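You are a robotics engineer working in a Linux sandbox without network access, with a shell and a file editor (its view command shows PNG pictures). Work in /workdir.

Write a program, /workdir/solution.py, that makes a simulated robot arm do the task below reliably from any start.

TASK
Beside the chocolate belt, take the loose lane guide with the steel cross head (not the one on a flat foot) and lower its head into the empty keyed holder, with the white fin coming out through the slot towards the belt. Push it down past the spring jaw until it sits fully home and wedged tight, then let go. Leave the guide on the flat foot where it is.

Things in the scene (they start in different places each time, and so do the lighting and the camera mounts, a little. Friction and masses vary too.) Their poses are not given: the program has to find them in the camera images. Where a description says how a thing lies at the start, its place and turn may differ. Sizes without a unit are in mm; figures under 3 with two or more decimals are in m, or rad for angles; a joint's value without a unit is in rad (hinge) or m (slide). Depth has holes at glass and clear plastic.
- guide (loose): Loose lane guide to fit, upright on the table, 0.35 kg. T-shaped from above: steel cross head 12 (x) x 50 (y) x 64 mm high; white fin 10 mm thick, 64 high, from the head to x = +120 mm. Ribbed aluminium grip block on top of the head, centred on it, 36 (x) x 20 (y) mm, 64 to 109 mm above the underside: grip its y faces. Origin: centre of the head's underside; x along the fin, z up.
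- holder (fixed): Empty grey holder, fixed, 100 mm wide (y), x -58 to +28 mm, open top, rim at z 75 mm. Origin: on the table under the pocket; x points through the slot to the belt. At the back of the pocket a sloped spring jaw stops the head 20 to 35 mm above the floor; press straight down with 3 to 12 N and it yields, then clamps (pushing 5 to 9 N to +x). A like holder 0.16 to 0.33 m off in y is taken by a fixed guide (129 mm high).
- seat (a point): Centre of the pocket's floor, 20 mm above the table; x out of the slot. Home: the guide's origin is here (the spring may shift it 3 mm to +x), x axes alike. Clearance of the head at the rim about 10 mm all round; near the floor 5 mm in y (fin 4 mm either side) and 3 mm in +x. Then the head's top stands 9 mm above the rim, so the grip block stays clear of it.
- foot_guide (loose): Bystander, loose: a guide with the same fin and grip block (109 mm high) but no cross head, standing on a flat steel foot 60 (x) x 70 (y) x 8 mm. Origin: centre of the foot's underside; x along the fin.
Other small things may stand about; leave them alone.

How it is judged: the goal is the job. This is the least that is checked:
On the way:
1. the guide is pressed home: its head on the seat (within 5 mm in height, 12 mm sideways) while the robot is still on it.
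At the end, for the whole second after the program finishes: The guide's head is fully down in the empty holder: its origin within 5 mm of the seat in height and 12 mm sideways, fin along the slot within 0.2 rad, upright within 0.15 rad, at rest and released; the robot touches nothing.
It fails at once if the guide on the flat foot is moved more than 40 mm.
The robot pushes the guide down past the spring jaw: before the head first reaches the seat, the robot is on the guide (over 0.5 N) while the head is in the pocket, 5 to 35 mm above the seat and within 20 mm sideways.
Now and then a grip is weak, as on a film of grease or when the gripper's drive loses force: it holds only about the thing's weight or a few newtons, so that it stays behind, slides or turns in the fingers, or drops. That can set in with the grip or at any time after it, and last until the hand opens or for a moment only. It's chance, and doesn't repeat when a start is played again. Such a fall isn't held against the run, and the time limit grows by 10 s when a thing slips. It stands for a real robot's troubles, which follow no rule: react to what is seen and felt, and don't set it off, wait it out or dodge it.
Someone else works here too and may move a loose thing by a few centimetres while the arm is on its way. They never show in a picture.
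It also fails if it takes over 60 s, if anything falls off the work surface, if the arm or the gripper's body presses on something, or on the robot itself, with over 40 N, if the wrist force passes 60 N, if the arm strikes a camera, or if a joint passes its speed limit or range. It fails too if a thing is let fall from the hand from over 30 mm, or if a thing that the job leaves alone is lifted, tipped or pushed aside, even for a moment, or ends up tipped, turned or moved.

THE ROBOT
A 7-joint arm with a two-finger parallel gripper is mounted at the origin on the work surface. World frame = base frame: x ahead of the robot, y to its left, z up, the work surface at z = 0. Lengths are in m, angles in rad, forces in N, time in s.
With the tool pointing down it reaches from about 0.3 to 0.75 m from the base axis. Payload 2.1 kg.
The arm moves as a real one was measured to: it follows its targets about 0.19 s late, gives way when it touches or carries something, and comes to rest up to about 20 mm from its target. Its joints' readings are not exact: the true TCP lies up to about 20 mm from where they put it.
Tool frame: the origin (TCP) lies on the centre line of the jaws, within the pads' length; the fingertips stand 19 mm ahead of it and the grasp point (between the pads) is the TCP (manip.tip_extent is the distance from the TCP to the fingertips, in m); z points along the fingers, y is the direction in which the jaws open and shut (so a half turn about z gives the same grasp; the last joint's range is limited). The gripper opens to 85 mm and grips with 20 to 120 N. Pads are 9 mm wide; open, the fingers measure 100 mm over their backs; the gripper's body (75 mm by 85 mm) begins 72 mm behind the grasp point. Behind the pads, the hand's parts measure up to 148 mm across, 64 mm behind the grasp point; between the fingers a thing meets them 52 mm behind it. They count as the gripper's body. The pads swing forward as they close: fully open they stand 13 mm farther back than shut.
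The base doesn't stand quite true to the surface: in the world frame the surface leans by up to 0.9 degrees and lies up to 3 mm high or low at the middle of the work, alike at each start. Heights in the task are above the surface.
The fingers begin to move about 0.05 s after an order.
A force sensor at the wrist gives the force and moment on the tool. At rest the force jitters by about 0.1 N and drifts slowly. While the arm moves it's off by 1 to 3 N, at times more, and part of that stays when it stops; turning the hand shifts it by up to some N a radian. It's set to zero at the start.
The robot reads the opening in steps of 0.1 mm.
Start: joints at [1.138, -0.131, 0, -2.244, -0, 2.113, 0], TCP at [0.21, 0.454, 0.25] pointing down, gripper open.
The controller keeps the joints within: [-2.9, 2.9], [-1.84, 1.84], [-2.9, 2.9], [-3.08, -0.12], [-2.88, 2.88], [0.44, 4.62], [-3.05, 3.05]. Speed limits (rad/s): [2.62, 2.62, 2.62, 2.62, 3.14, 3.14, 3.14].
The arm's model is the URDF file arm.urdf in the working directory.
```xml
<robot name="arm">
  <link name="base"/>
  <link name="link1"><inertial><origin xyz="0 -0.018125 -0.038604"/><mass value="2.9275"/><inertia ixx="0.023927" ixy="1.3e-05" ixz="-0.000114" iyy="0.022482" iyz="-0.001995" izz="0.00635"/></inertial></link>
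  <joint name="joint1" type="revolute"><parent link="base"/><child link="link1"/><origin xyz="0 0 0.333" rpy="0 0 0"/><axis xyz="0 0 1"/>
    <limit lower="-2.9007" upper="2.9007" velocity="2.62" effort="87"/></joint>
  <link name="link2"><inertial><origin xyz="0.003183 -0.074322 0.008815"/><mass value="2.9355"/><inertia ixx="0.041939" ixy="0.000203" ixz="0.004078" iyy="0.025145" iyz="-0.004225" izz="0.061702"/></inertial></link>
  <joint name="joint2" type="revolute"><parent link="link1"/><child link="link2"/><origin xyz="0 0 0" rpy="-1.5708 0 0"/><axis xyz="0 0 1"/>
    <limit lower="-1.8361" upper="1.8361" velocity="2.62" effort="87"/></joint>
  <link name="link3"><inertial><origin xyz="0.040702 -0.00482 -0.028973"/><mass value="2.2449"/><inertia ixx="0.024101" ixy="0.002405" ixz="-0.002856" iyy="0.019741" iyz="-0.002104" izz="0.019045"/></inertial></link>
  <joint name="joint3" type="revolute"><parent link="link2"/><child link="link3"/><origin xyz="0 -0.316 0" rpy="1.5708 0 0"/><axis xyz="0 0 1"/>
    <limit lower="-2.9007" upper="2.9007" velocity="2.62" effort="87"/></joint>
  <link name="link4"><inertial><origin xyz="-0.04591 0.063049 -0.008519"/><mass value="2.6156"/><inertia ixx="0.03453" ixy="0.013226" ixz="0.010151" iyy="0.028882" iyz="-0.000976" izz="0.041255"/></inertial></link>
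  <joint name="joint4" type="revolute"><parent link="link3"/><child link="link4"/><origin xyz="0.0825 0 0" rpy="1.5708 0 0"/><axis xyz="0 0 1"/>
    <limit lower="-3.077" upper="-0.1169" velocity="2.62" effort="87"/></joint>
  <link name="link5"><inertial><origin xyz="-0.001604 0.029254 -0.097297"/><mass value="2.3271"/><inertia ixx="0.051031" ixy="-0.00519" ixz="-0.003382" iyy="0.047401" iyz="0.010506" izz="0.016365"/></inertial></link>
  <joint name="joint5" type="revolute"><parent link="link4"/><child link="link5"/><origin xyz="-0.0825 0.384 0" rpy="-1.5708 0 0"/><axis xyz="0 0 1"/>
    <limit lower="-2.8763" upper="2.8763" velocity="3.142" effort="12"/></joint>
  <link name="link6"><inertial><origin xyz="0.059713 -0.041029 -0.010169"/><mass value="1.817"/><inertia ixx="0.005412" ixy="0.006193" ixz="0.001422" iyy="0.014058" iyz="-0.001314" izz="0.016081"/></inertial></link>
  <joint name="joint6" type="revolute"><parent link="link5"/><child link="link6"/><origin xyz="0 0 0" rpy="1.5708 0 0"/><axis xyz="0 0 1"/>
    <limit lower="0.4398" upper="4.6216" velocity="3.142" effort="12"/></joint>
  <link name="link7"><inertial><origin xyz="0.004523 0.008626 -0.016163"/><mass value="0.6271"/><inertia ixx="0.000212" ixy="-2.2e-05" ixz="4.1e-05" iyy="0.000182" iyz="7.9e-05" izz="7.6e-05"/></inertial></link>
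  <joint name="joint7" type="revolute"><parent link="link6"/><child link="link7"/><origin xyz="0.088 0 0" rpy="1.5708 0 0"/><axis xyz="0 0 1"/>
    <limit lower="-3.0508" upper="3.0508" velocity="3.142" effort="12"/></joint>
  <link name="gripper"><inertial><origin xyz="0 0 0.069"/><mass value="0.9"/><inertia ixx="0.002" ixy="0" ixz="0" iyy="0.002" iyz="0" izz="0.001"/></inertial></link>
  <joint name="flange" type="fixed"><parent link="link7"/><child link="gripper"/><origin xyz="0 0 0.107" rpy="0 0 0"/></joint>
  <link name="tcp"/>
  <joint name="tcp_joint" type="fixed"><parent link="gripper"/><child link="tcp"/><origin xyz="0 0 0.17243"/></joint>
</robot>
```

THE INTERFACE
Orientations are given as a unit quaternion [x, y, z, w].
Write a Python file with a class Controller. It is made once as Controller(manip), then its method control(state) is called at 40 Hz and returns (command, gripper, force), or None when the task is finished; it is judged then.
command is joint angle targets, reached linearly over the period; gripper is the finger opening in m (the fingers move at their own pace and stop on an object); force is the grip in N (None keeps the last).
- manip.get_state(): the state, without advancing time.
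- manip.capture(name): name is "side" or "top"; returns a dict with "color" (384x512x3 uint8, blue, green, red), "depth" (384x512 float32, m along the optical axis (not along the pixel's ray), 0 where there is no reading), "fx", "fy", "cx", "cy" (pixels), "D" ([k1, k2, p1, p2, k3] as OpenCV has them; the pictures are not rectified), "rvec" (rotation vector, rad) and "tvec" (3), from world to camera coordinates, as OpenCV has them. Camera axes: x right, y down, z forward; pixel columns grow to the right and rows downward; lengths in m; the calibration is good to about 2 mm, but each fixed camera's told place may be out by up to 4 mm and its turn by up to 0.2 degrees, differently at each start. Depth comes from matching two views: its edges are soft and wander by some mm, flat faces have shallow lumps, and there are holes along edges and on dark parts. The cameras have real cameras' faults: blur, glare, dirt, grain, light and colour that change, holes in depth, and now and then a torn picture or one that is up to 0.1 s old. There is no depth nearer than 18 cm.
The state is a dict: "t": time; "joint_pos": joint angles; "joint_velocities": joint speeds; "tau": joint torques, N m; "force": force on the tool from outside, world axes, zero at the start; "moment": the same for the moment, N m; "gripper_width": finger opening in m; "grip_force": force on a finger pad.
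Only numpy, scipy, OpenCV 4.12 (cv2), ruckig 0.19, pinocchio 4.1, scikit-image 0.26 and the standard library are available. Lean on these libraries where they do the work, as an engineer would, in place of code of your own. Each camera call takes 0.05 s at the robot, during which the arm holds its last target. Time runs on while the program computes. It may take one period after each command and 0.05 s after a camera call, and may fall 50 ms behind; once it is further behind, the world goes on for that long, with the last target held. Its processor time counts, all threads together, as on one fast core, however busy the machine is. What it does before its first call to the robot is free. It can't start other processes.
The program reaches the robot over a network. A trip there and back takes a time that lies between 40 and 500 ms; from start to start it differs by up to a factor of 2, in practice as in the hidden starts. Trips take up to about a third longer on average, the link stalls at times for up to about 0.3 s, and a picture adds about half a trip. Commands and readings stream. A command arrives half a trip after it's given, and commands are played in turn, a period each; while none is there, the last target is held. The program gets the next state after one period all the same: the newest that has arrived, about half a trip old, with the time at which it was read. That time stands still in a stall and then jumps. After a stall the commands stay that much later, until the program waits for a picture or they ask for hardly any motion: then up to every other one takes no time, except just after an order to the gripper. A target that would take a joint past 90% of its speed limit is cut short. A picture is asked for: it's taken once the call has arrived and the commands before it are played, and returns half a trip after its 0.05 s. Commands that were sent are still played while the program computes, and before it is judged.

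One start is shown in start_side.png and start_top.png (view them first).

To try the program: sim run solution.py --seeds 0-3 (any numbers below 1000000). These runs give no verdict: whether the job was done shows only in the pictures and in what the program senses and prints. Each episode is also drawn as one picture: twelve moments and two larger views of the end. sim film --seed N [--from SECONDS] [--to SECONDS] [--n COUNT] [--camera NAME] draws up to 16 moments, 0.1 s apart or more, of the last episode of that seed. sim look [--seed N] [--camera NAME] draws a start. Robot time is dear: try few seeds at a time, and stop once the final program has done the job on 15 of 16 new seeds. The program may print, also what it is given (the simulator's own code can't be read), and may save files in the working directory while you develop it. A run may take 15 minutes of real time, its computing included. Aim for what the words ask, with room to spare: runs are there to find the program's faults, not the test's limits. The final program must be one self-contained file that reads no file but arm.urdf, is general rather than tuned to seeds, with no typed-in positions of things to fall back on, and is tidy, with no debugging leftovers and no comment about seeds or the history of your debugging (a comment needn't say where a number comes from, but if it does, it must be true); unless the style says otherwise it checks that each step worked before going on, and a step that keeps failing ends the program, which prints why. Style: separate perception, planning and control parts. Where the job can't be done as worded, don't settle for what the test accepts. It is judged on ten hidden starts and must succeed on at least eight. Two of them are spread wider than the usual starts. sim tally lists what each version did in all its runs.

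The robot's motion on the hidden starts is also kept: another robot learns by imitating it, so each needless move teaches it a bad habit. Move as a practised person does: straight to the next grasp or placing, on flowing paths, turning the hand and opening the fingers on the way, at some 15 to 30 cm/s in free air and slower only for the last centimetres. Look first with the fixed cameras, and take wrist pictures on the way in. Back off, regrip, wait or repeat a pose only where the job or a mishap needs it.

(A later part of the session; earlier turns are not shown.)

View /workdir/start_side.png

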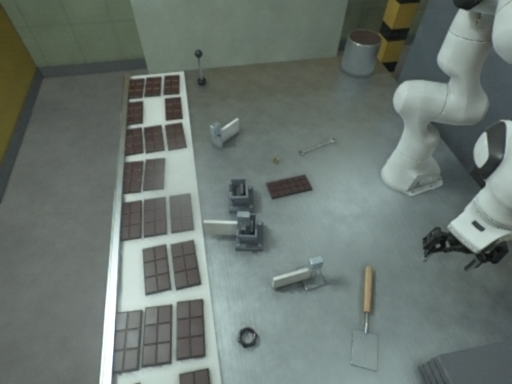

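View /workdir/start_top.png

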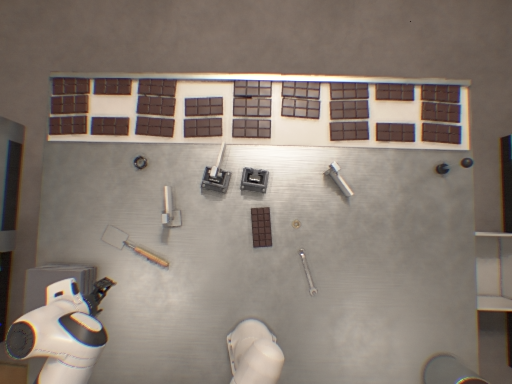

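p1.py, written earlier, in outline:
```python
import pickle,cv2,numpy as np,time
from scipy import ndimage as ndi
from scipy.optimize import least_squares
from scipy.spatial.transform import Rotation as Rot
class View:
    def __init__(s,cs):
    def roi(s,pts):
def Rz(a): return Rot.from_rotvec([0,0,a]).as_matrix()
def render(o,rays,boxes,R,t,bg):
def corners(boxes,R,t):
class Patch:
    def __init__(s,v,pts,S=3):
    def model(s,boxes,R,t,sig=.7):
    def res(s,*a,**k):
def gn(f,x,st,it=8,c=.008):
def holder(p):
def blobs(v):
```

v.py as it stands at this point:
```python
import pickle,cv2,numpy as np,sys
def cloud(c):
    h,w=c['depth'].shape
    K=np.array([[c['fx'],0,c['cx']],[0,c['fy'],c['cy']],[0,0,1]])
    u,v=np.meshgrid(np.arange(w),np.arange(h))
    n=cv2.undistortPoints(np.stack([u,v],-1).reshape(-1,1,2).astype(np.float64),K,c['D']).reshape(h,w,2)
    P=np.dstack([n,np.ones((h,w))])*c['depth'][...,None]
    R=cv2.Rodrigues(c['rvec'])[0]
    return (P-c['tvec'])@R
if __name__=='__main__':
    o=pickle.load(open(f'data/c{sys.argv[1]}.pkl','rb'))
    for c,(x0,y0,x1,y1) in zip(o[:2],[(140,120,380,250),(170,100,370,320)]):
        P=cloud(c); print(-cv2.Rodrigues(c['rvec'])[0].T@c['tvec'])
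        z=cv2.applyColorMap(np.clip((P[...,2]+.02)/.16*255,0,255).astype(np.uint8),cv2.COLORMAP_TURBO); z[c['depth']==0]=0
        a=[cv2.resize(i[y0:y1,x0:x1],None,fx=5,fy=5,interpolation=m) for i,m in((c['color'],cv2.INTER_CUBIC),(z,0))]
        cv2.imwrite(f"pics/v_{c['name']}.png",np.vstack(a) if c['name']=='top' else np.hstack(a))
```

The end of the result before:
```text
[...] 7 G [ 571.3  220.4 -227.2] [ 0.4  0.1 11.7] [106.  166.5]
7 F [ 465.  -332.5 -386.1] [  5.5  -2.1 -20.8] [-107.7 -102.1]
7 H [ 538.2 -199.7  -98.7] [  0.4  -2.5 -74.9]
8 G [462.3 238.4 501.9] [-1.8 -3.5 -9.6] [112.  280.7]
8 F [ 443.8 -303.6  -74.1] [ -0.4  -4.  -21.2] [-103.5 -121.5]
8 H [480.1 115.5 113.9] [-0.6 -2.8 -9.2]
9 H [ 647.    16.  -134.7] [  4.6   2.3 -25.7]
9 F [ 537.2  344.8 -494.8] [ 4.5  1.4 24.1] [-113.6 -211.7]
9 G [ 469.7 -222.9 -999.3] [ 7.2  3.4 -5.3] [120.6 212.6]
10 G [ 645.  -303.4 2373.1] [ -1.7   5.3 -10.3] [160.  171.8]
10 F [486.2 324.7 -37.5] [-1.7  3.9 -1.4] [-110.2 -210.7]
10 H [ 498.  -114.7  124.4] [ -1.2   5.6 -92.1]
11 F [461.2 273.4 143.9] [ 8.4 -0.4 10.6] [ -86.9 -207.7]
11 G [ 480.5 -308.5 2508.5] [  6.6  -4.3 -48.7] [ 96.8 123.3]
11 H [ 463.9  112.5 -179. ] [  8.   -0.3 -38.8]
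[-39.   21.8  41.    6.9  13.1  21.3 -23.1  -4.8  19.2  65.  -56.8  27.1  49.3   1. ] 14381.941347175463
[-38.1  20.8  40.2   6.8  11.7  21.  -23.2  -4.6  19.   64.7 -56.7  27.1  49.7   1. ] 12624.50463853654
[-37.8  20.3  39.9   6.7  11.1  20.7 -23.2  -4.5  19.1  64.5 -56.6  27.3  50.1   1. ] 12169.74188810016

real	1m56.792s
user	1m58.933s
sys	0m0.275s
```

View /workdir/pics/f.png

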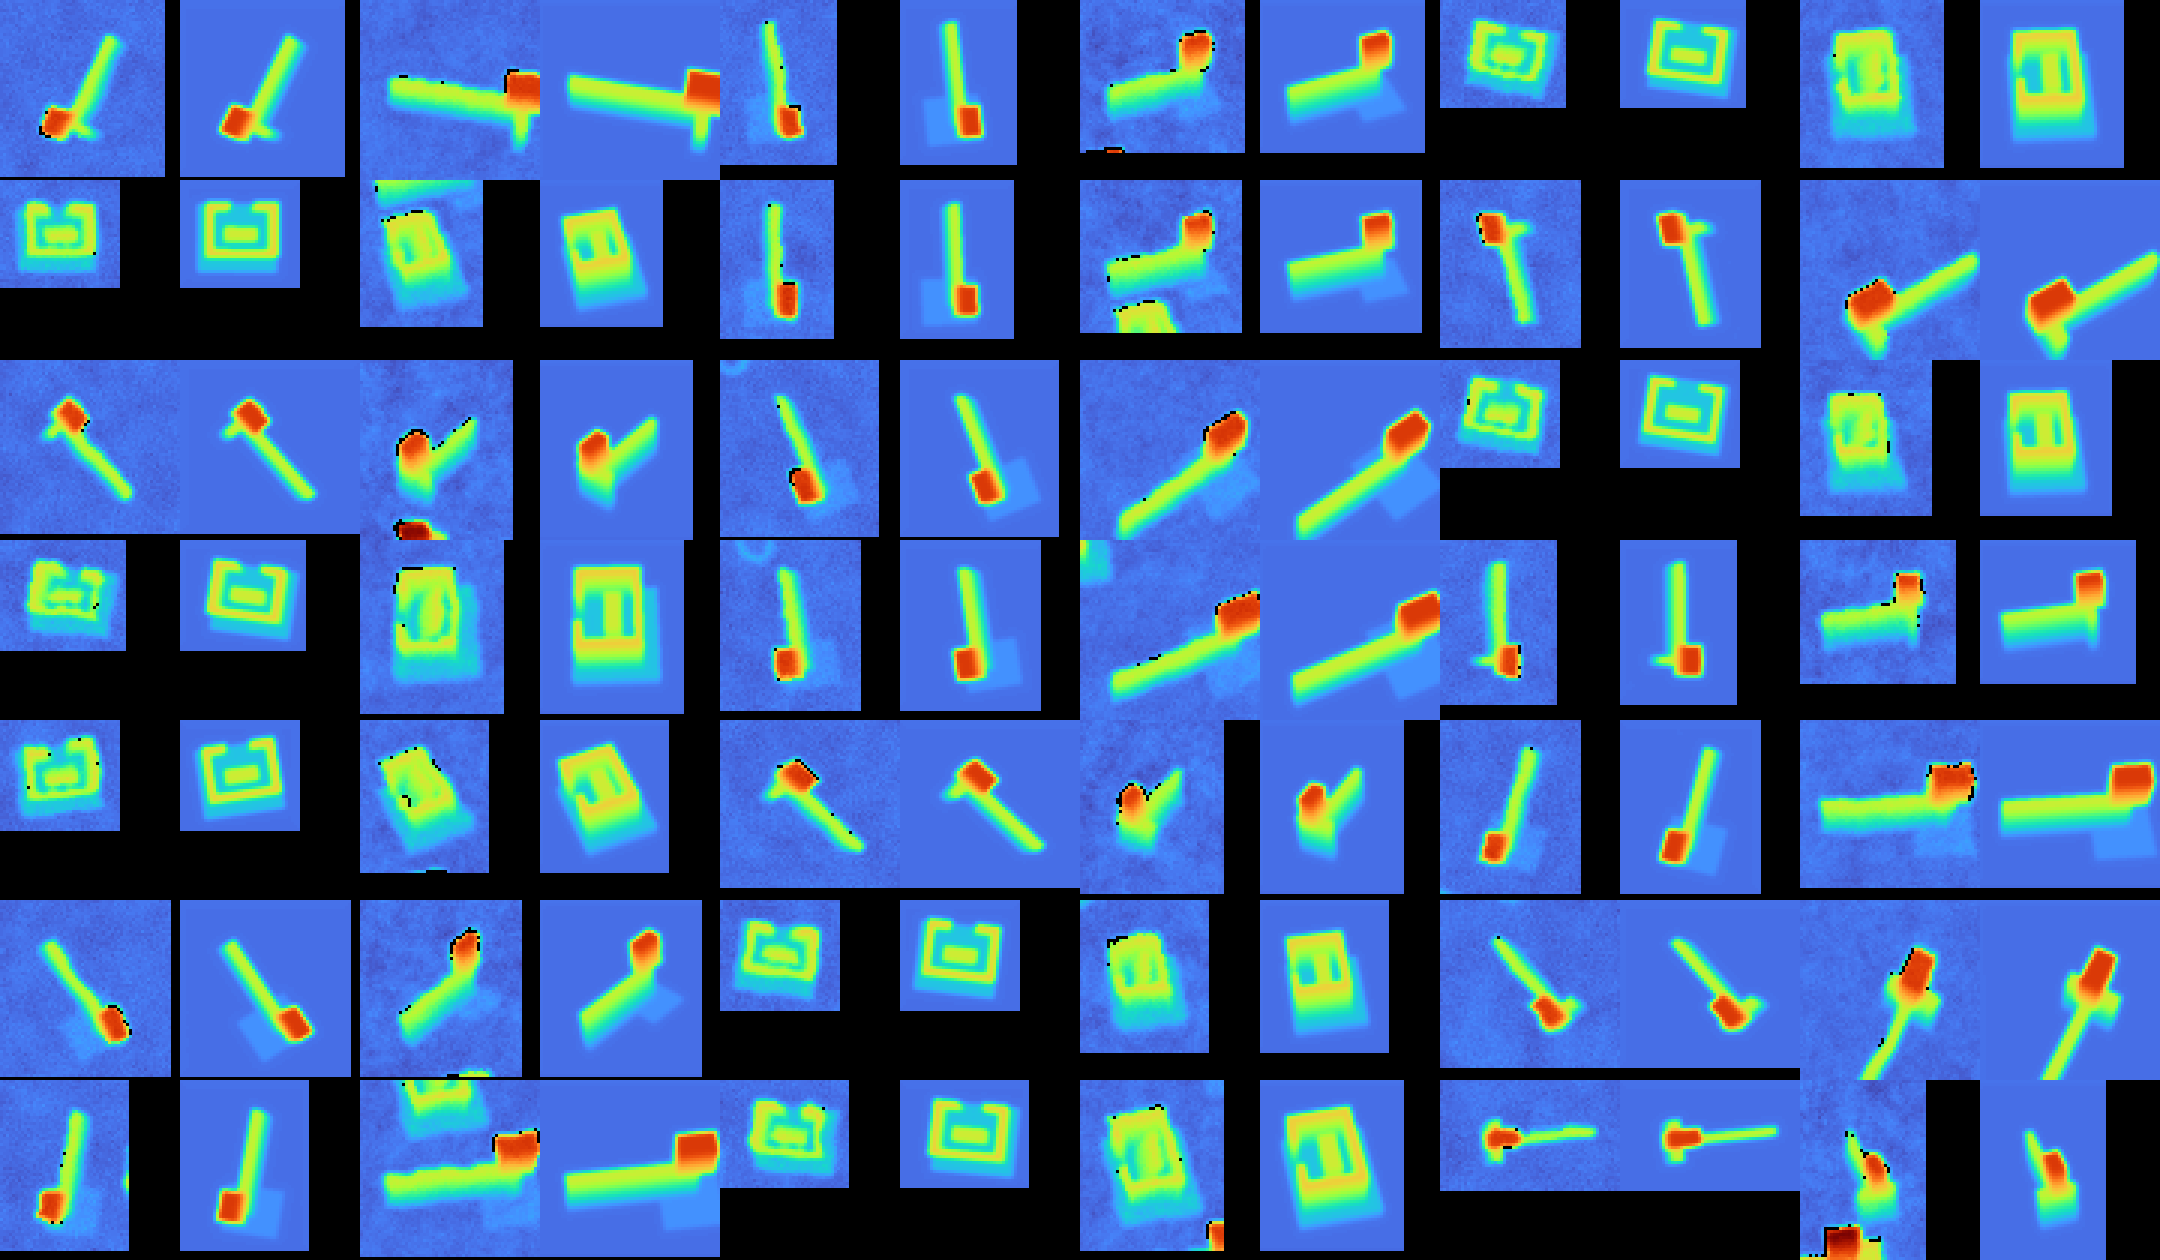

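```bash
cd /workdir; mkdir -p ex; cat > ex1.py <<'E'
import pickle, os, numpy as np, pinocchio as pin
from scipy.spatial.transform import Rotation as Rot
M=pin.buildModelFromUrdf('arm.urdf'); D=M.createData(); F=M.getFrameId('tcp')
def fk(q):
    pin.framesForwardKinematics(M,D,q); return D.oMf[F].translation.copy(),D.oMf[F].rotation.copy()
def ik(p,yaw,q):
    R=Rot.from_euler('xz',[np.pi,yaw]).as_matrix(); q=q.copy()
    for _ in range(5):
        a,B=fk(q); e=np.r_[p-a,pin.log3(R@B.T)]
        J=pin.computeFrameJacobian(M,D,q,F,pin.LOCAL_WORLD_ALIGNED)
        J=np.vstack([J,np.eye(7)[2]]); q+=np.linalg.solve(J,np.r_[e,-q[2]])
    return q
class Controller:
    def __init__(s, manip):
        s.m=manip; s.g=s.run(); s.log=[]; s.caps=[]
    def control(s, st):
        s.st=st; c=next(s.g,None)
        if c: s.log.append((st,c[0].copy()))
        return c
    def run(s):
        q=s.st['joint_pos'].copy(); x=np.r_[fk(q)[0],1.138]; rng=np.random.default_rng(len(os.listdir('ex')))
        for y in (.38,.3,.2,.05,-.1,-.22,-.3,-.36):
            t=np.r_[rng.uniform(.44,.62),y,rng.uniform(.17,.2),0]; t[3]=np.arctan2(y,t[0])+rng.uniform(-2,2)
            n=int(40*max(1.2,np.linalg.norm(t[:3]-x[:3])/.18,abs(t[3]-x[3])/1.2))
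            for i in range(1,n+1):
                u=i/n; u=u**3*(10-15*u+6*u*u); z=x+(t-x)*u; q=ik(z[:3],z[3],q); yield q,.085 if y>-.25 else .02,None
            x=t
            for i in range(30): yield q,.085 if y>-.25 else .02,None
            cs=[s.m.capture(n) for n in ('top','side','side')]
            st=s.m.get_state(); s.caps.append((cs,st,q.copy()))
            print(np.round((fk(st['joint_pos'])[0]-x[:3])*1e3,1),np.round((st['joint_pos']-q)*1e3,1),st['force'].round(2))
        pickle.dump((s.log,s.caps),open(f"ex/e{len(os.listdir('ex'))}.pkl",'wb'))
E
sim run ex1.py --seeds 0-2; ls pics
```

```text
seed 0: ran (26.48 s, 0.07 s of it while the program computed)
  peaks (forces smoothed over 0.04 s; joint_speed as a share of its limit): {'wrist_N': 1.22, 'joint_speed': 0.74}
  printed:
    [-0.1 -2.7 -5.5] [  3.8  -6.   -7.  -26.5   0.   29.6 -22.2] [ 0.75 -4.   -0.25]
    [ 1.1  1.2 -6.2] [  7.9  32.2  -7.   30.5   0.  -27.3  15.1] [-2.16 -0.67  0.14]
    [-2.5 -2.5 -4.9] [  4.7  -3.9  -7.1 -19.5   0.   17.3 -22.1] [ 1.11 -0.71  0.14]
    [-1.9 -0.5 -5.4] [  6.6  -6.   -7.1 -25.7   0.   29.3 -20.7] [-0.45 -4.3   0.12]
    [-2.4  1.3 -1.4] [  8.7   8.3  -7.1  13.1   0.  -25.3  15.7] [ 0.85 -0.09  0.16]
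    [ 0.4 -2.6 -4.8] [  3.6  27.5  -7.7  26.7   0.  -24.3 -23.1] [ 1.97 -2.2  -0.05]
    [-4.4  3.6 -4.4] [  9.3  -4.6  -7.7 -16.7   0.    4.3 -19.4] [-1.74 -3.9   0.25]
    [-0.3  2.4 -4.9] [ 10.9  -6.1  -7.7 -25.    0.   30.1  16.5] [ 1.9  -1.77  0.22]
seed 1: ran (26.66 s, 0.08 s of it while the program computed)
  peaks (forces smoothed over 0.04 s; joint_speed as a share of its limit): {'wrist_N': 1.21, 'joint_speed': 0.74}
  printed:
    [-0.3 -2.7 -5.4] [  4.   -6.7  -7.  -27.2   0.   29.7 -22. ] [-2.63  1.62 -0.01]
    [ 1.1  1.2 -6.2] [  7.8  32.2  -7.   30.5   0.  -27.3  15.1] [ 0.72  1.52 -0.09]
    [-2.5 -2.5 -4.9] [  4.7  -3.9  -7.  -19.5   0.   17.3 -22.1] [-0.73 -0.14  0.05]
    [-1.9 -0.5 -5.4] [  6.6  -6.   -7.  -25.7   0.   29.3 -20.7] [-1.93  2.57  0.21]
    [-2.4  1.3 -1.4] [  8.7   8.3  -7.   13.1   0.  -25.3  15.7] [-0.6  -0.26 -0.17]
    [ 0.4 -2.6 -4.8] [  3.5  27.7  -7.6  26.8   0.  -24.3 -23.2] [-1.89 -0.15  0.18]
    [-4.4  3.6 -4.4] [  9.2  -4.6  -7.6 -16.7   0.    4.3 -19.4] [-1.23  2.79 -0.02]
    [-0.3  2.5 -4.9] [ 10.8  -6.1  -7.6 -25.    0.   30.1  16.5] [-1.75  0.1  -0.04]
seed 2: ran (26.78 s)
  peaks (forces smoothed over 0.04 s; joint_speed as a share of its limit): {'wrist_N': 1.22, 'joint_speed': 0.74}; upsets: ['guide was moved 19 mm at 17.3 s']
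  printed:
    [-0.1 -2.7 -5.5] [  3.7  -6.   -6.9 -26.5   0.   29.6 -22.1] [-0.94 -0.05 -0.  ]
    [ 1.1  1.2 -6.2] [  7.8  32.2  -6.9  30.5   0.  -27.3  15.1] [ 0.11  0.43 -0.03]
    [-2.5 -2.5 -4.9] [  4.7  -3.9  -7.  -19.5   0.   17.3 -22.1] [-0.32 -0.34  0.06]
    [-1.9 -0.5 -5.4] [  6.6  -6.   -7.  -25.7   0.   29.3 -20.7] [-1.12  0.37 -0.08]
    [-2.4  1.3 -1.4] [  8.7   8.3  -7.   13.1   0.  -25.3  15.7] [-0.   -0.01  0.04]
    [ 0.4 -2.6 -4.8] [  3.6  27.5  -7.7  26.7   0.  -24.3 -23.1] [-0.68 -0.34  0.2 ]
    [-4.4  3.6 -4.4] [  9.3  -4.6  -7.7 -16.7   0.    4.3 -19.4] [-0.76  0.65  0.12]
    [-0.3  2.4 -4.9] [ 10.9  -6.1  -7.7 -25.    0.   30.1  16.5] [-0.57 -0.38 -0.03]
seed 0 drawn, picture: /workdir/pics/film_15_0.png
seed 1 drawn, picture: /workdir/pics/film_15_1.png
seed 2 drawn, picture: /workdir/pics/film_15_2.png
3 run
all_side.png
all_top.png
f.png
film_15_0.png
film_15_1.png
film_15_2.png
n.png
v_side.png
v_top.png
```

```bash
cd /workdir; ls ex; cat > plot.py <<'E'
import cv2,numpy as np
def plot(panels,fn,W=1800,H=190):
    out=[]
    for name,t,Y in panels:
        Y=np.array(Y,float).reshape(len(t),-1); t=np.array(t); im=np.full((H,W,3),255,np.uint8); lo,hi=np.nanmin(Y),np.nanmax(Y)+1e-9
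        X=lambda t_:(t_-t[0])/(t[-1]-t[0])*(W-1); Z=lambda y:H-5-(y-lo)/(hi-lo)*(H-10)
        for s in np.arange(np.ceil(t[0]),t[-1]): cv2.line(im,(int(X(s)),0),(int(X(s)),H),(225,)*3); cv2.putText(im,'%d'%s,(int(X(s)),H-2),0,.35,(0,0,0))
        if lo<0<hi: cv2.line(im,(0,int(Z(0))),(W,int(Z(0))),(170,)*3)
        for y,c in zip(Y.T,[(0,0,220),(0,150,0),(220,0,0),(0,0,0),(200,0,200),(0,180,180)]): cv2.polylines(im,[np.c_[X(t),Z(y)].astype(np.int32)],False,c,1,16)
        cv2.putText(im,f'{name} [{lo:.3g},{hi:.3g}]',(5,15),0,.5,(0,0,0)); im[-1]=0; out.append(im)
    cv2.imwrite(fn,np.vstack(out))
E
cat > a1.py <<'E'
import pickle,numpy as np,cv2
from plot import plot
from ex1 import fk
from p1 import *
log,caps=pickle.load(open('ex/e0.pkl','rb'))
t=np.array([s['t'] for s,_ in log]); q=np.array([s['joint_pos'] for s,_ in log]); c=np.array([c for _,c in log]); f=np.array([s['force'] for s,_ in log])
v=np.gradient(c,axis=0)*40
i=np.arange(len(t))/40; 
def sh(a,n): return np.vstack([a[:1]]*n+[a[:-n]])
plot([(f'j{j+1} cmd,q',i,np.c_[c[:,j],q[:,j]]) for j in (1,3,5)]+[(f'j{j+1} err',i,np.c_[(q-sh(c,11))[:,j],sh(v,11)[:,j]/np.abs(v[:,j]+1e-9).max()*.03]) for j in (0,1,3,5,6)]+[('f',i,f)],'pics/a.png')
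ims=[]
for cs,st,_ in caps:
    p,R=fk(st['joint_pos']); col=[]
    for cc in cs[:2]:
        V=View([cc]); uv=cv2.projectPoints(p[None]+[0,0,.04],cc['rvec'],cc['tvec'],V.K,V.D)[0][0,0].astype(int)
        z=cv2.applyColorMap(np.clip((V.P[...,2])/.4*255,0,255).astype(np.uint8),cv2.COLORMAP_TURBO); z[V.d==0]=0
        for im in (cc['color'],z): col.append(cv2.resize(cv2.getRectSubPix(im,(130,130),tuple(map(float,uv))),None,fx=2,fy=2))
    ims.append(np.vstack(col))
cv2.imwrite('pics/h.png',np.hstack(ims))
E
python3 a1.py
```

View /workdir/pics/a.png

View /workdir/pics/h.png

```text
e0.pkl
e1.pkl
e2.pkl
```

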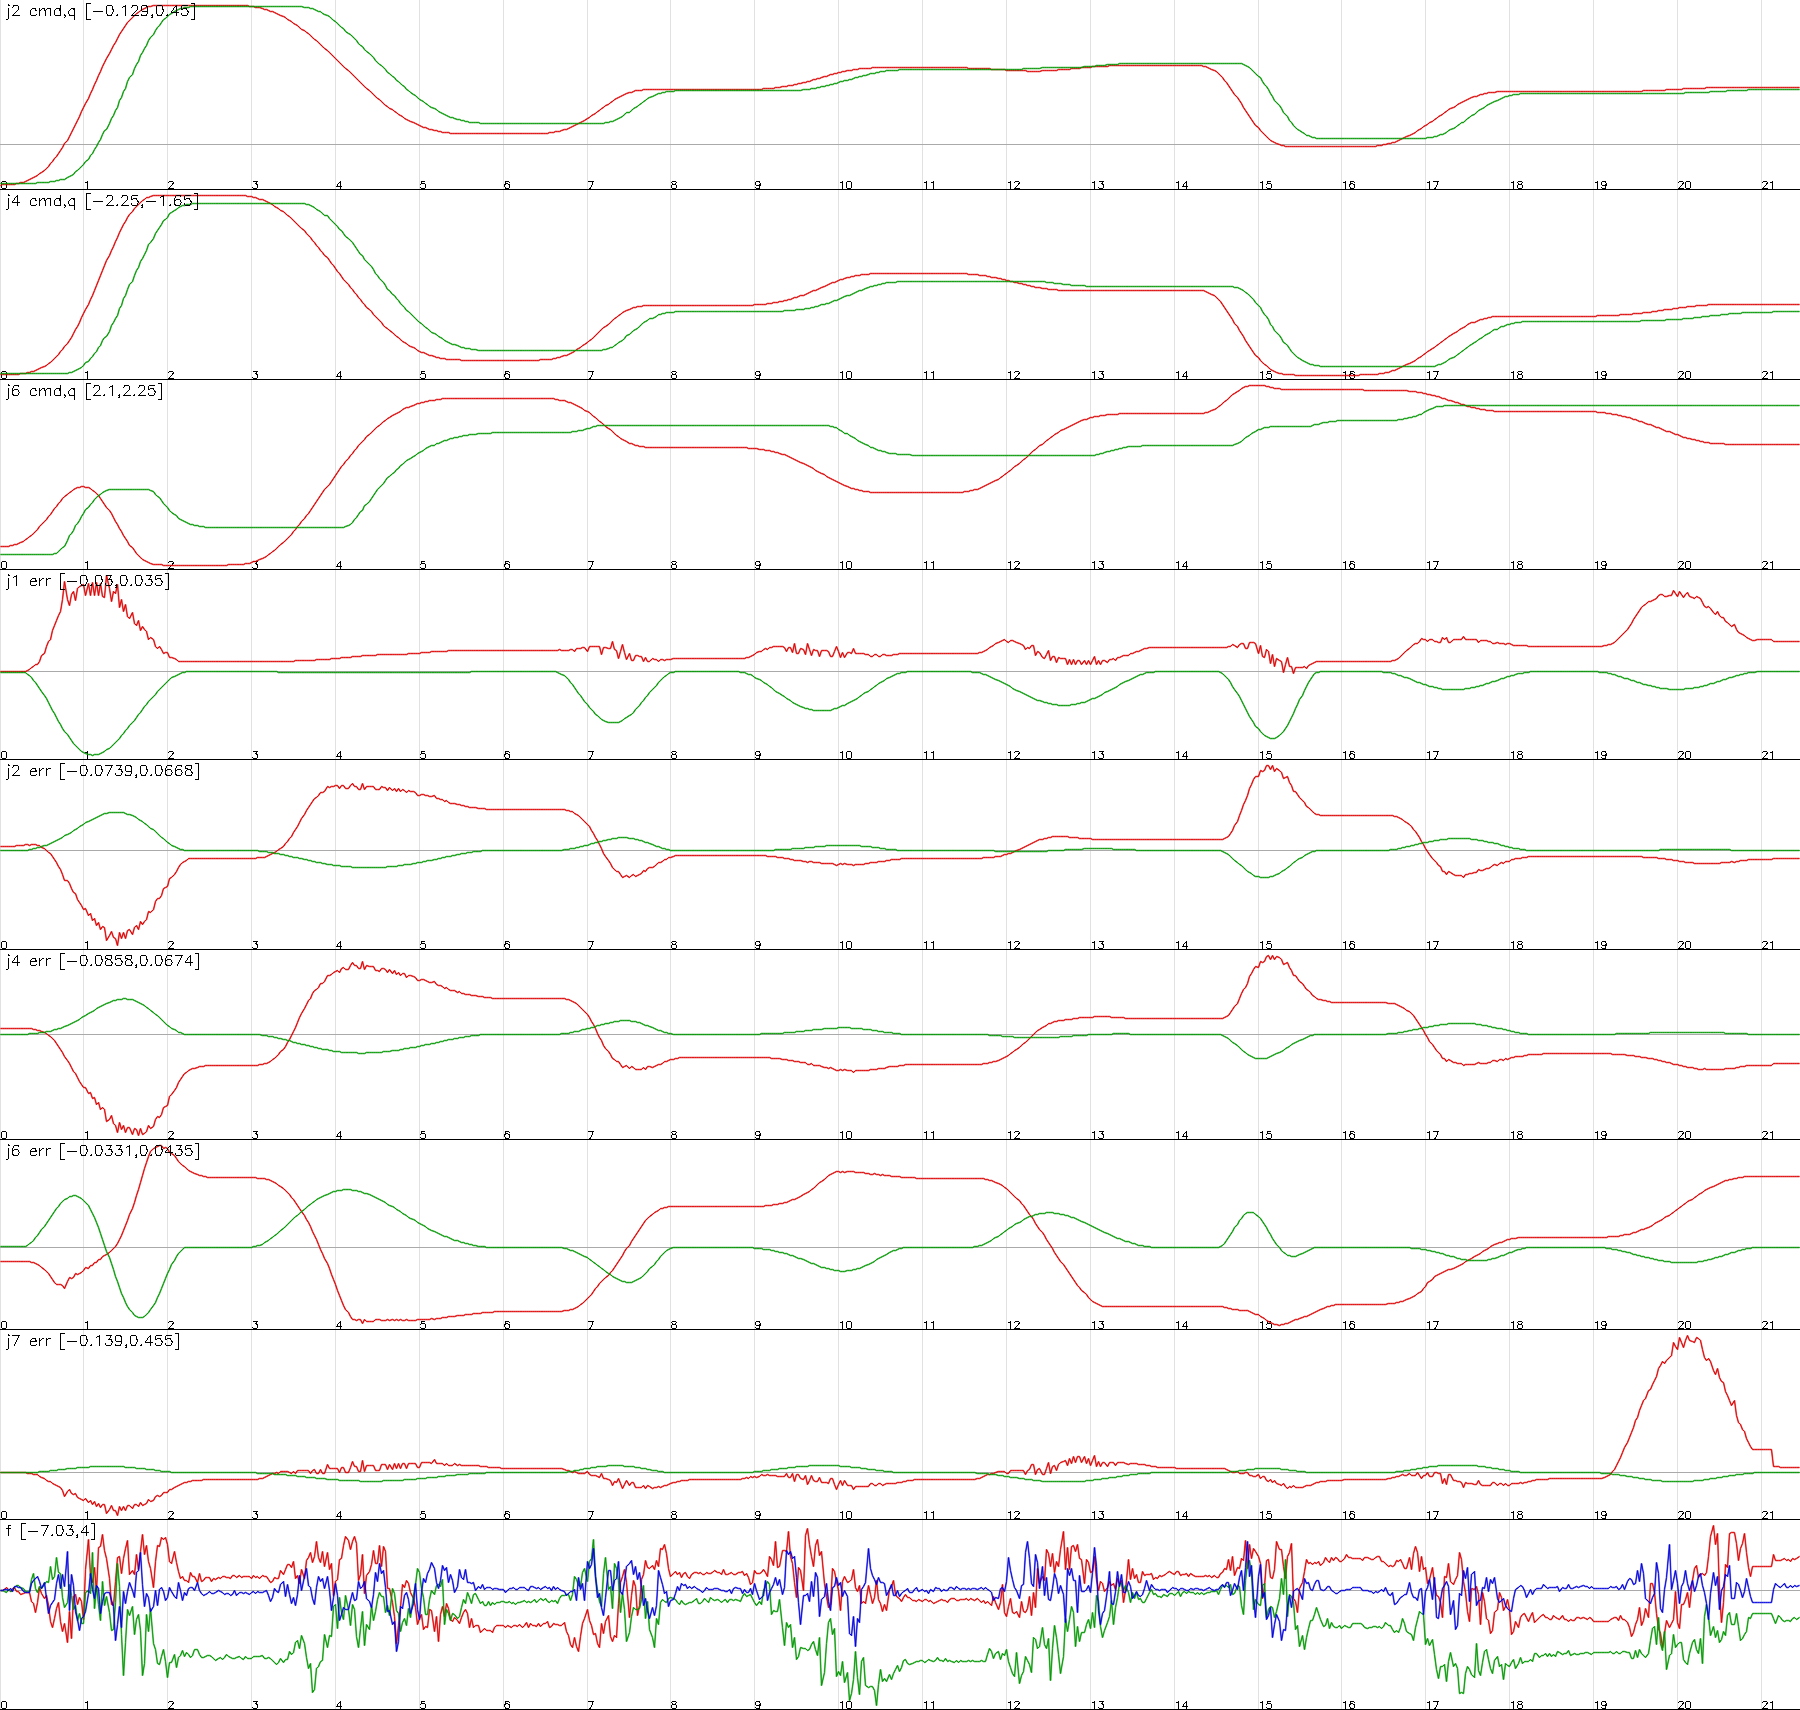

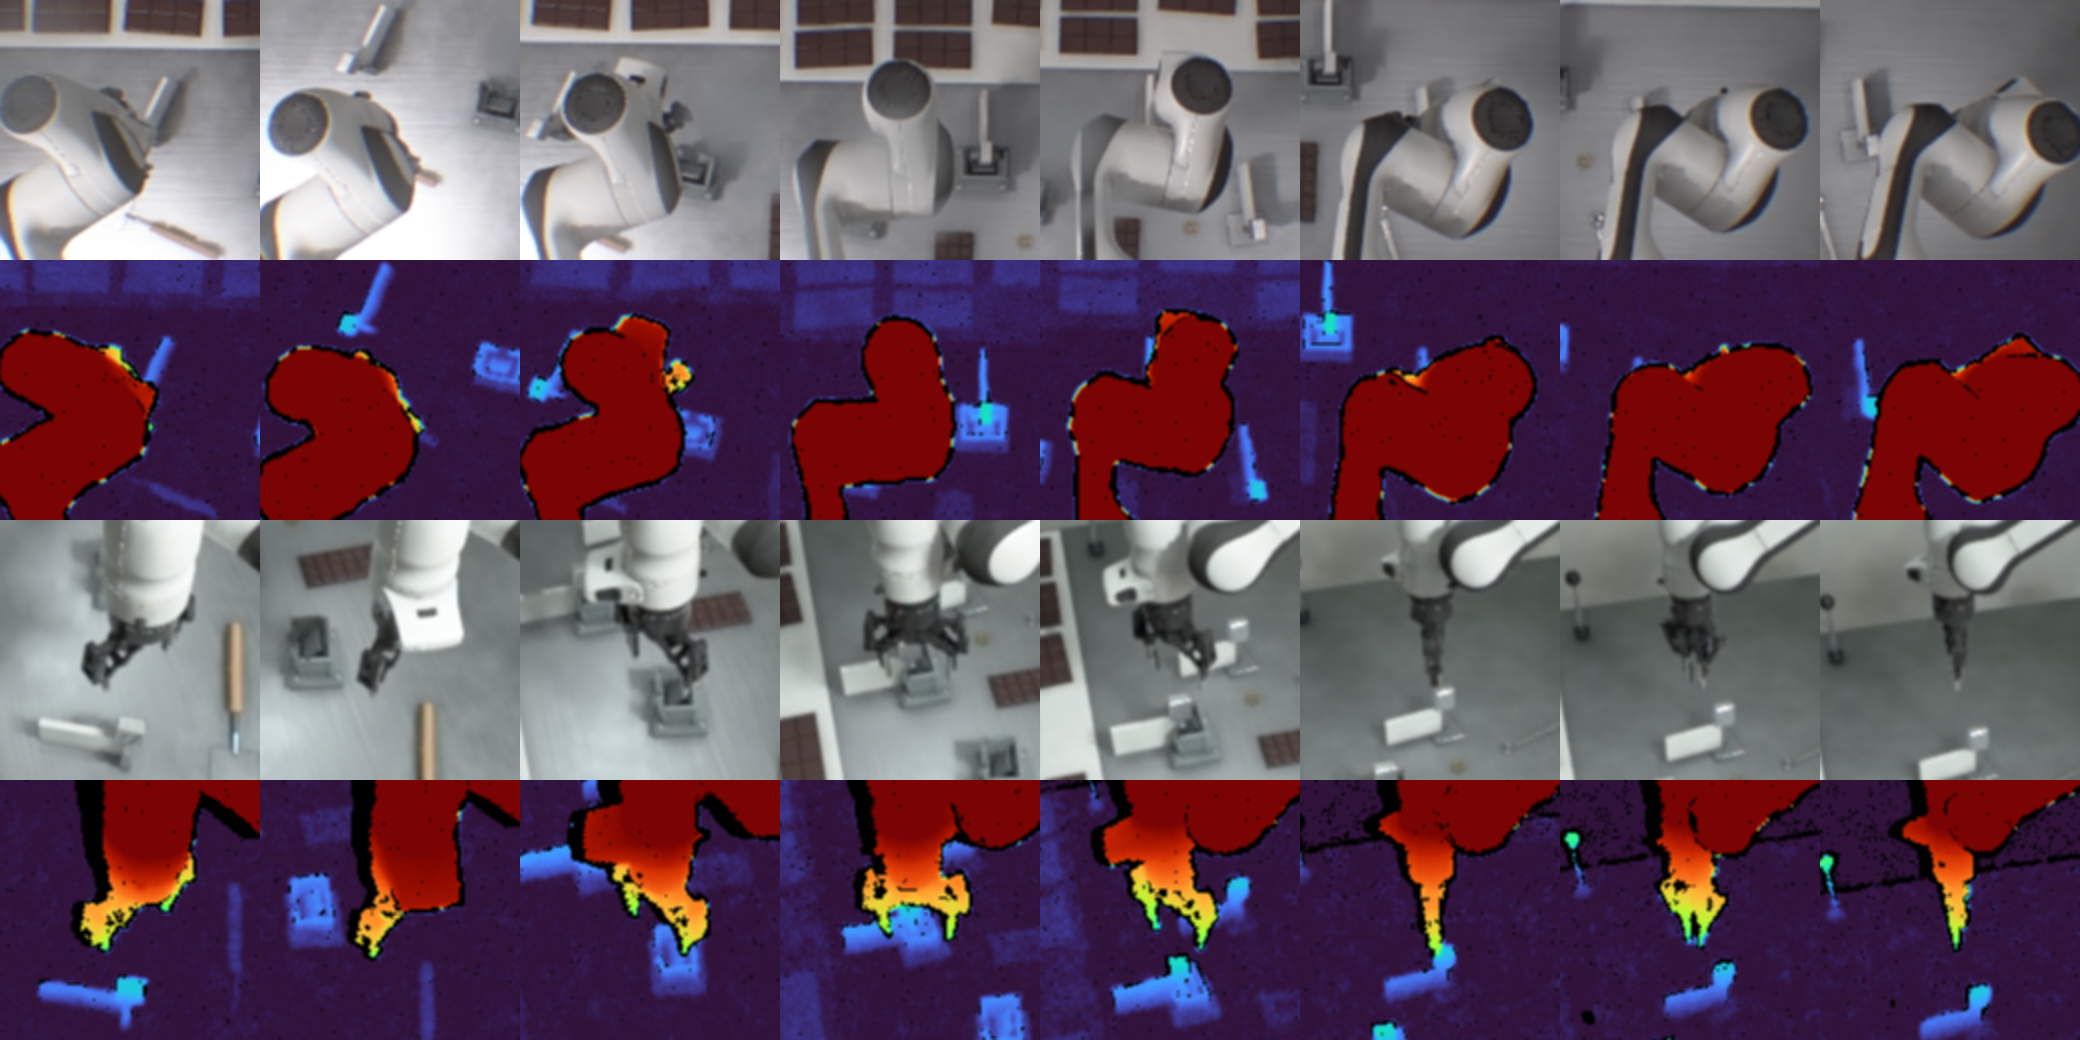

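```bash
cd /workdir; cat > a2.py <<'E'
import pickle,numpy as np,cv2
from ex1 import fk
from v import cloud
from p1 import View
cols=[(0,0,255),(0,160,0),(255,0,0),(0,0,0),(200,0,200),(0,180,180),(180,180,0),(100,100,100)]
rows=[]
for e,sel in ((0,range(6)),(1,range(6)),(2,range(6))):
    log,caps=pickle.load(open(f'ex/e{e}.pkl','rb'))
    ims=[np.full((620,500,3),255,np.uint8) for _ in range(4)]
    for im in ims:
        for g in range(-120,121,20): cv2.line(im,(250+2*g,0),(250+2*g,620),(225,)*3 if g else (150,)*3)
        for g in range(-260,41,20): cv2.line(im,(0,540+2*g),(500,540+2*g),(225,)*3 if g else (150,)*3)
    for k in sel:
        cs,st,_=caps[k]; p,R=fk(st['joint_pos'])
        P=cloud(cs[1])[cs[1]['depth']>0]; Q=(P-p)@R*1e3
        Q=Q[(abs(Q[:,:2])<120).all(1)&(Q[:,2]<25)&(Q[:,2]>-270)]
        A=Q[(Q[:,2]<-85)&(Q[:,2]>-150)];B=Q[(Q[:,2]<-175)&(Q[:,2]>-230)]
        for im,(a,b) in zip(ims,[(Q[:,0],Q[:,2]),(Q[:,1],Q[:,2]),(A[:,0],A[:,1]-120),(B[:,0],B[:,1]-120)]):
            for x,y in zip(a,b): cv2.circle(im,(int(250+2*x),int(540+2*y)),1,cols[k],-1)
    rows.append(np.hstack(ims))
cv2.imwrite('pics/h.png',np.vstack(rows))
E
python3 a2.py
```

View /workdir/pics/h.png

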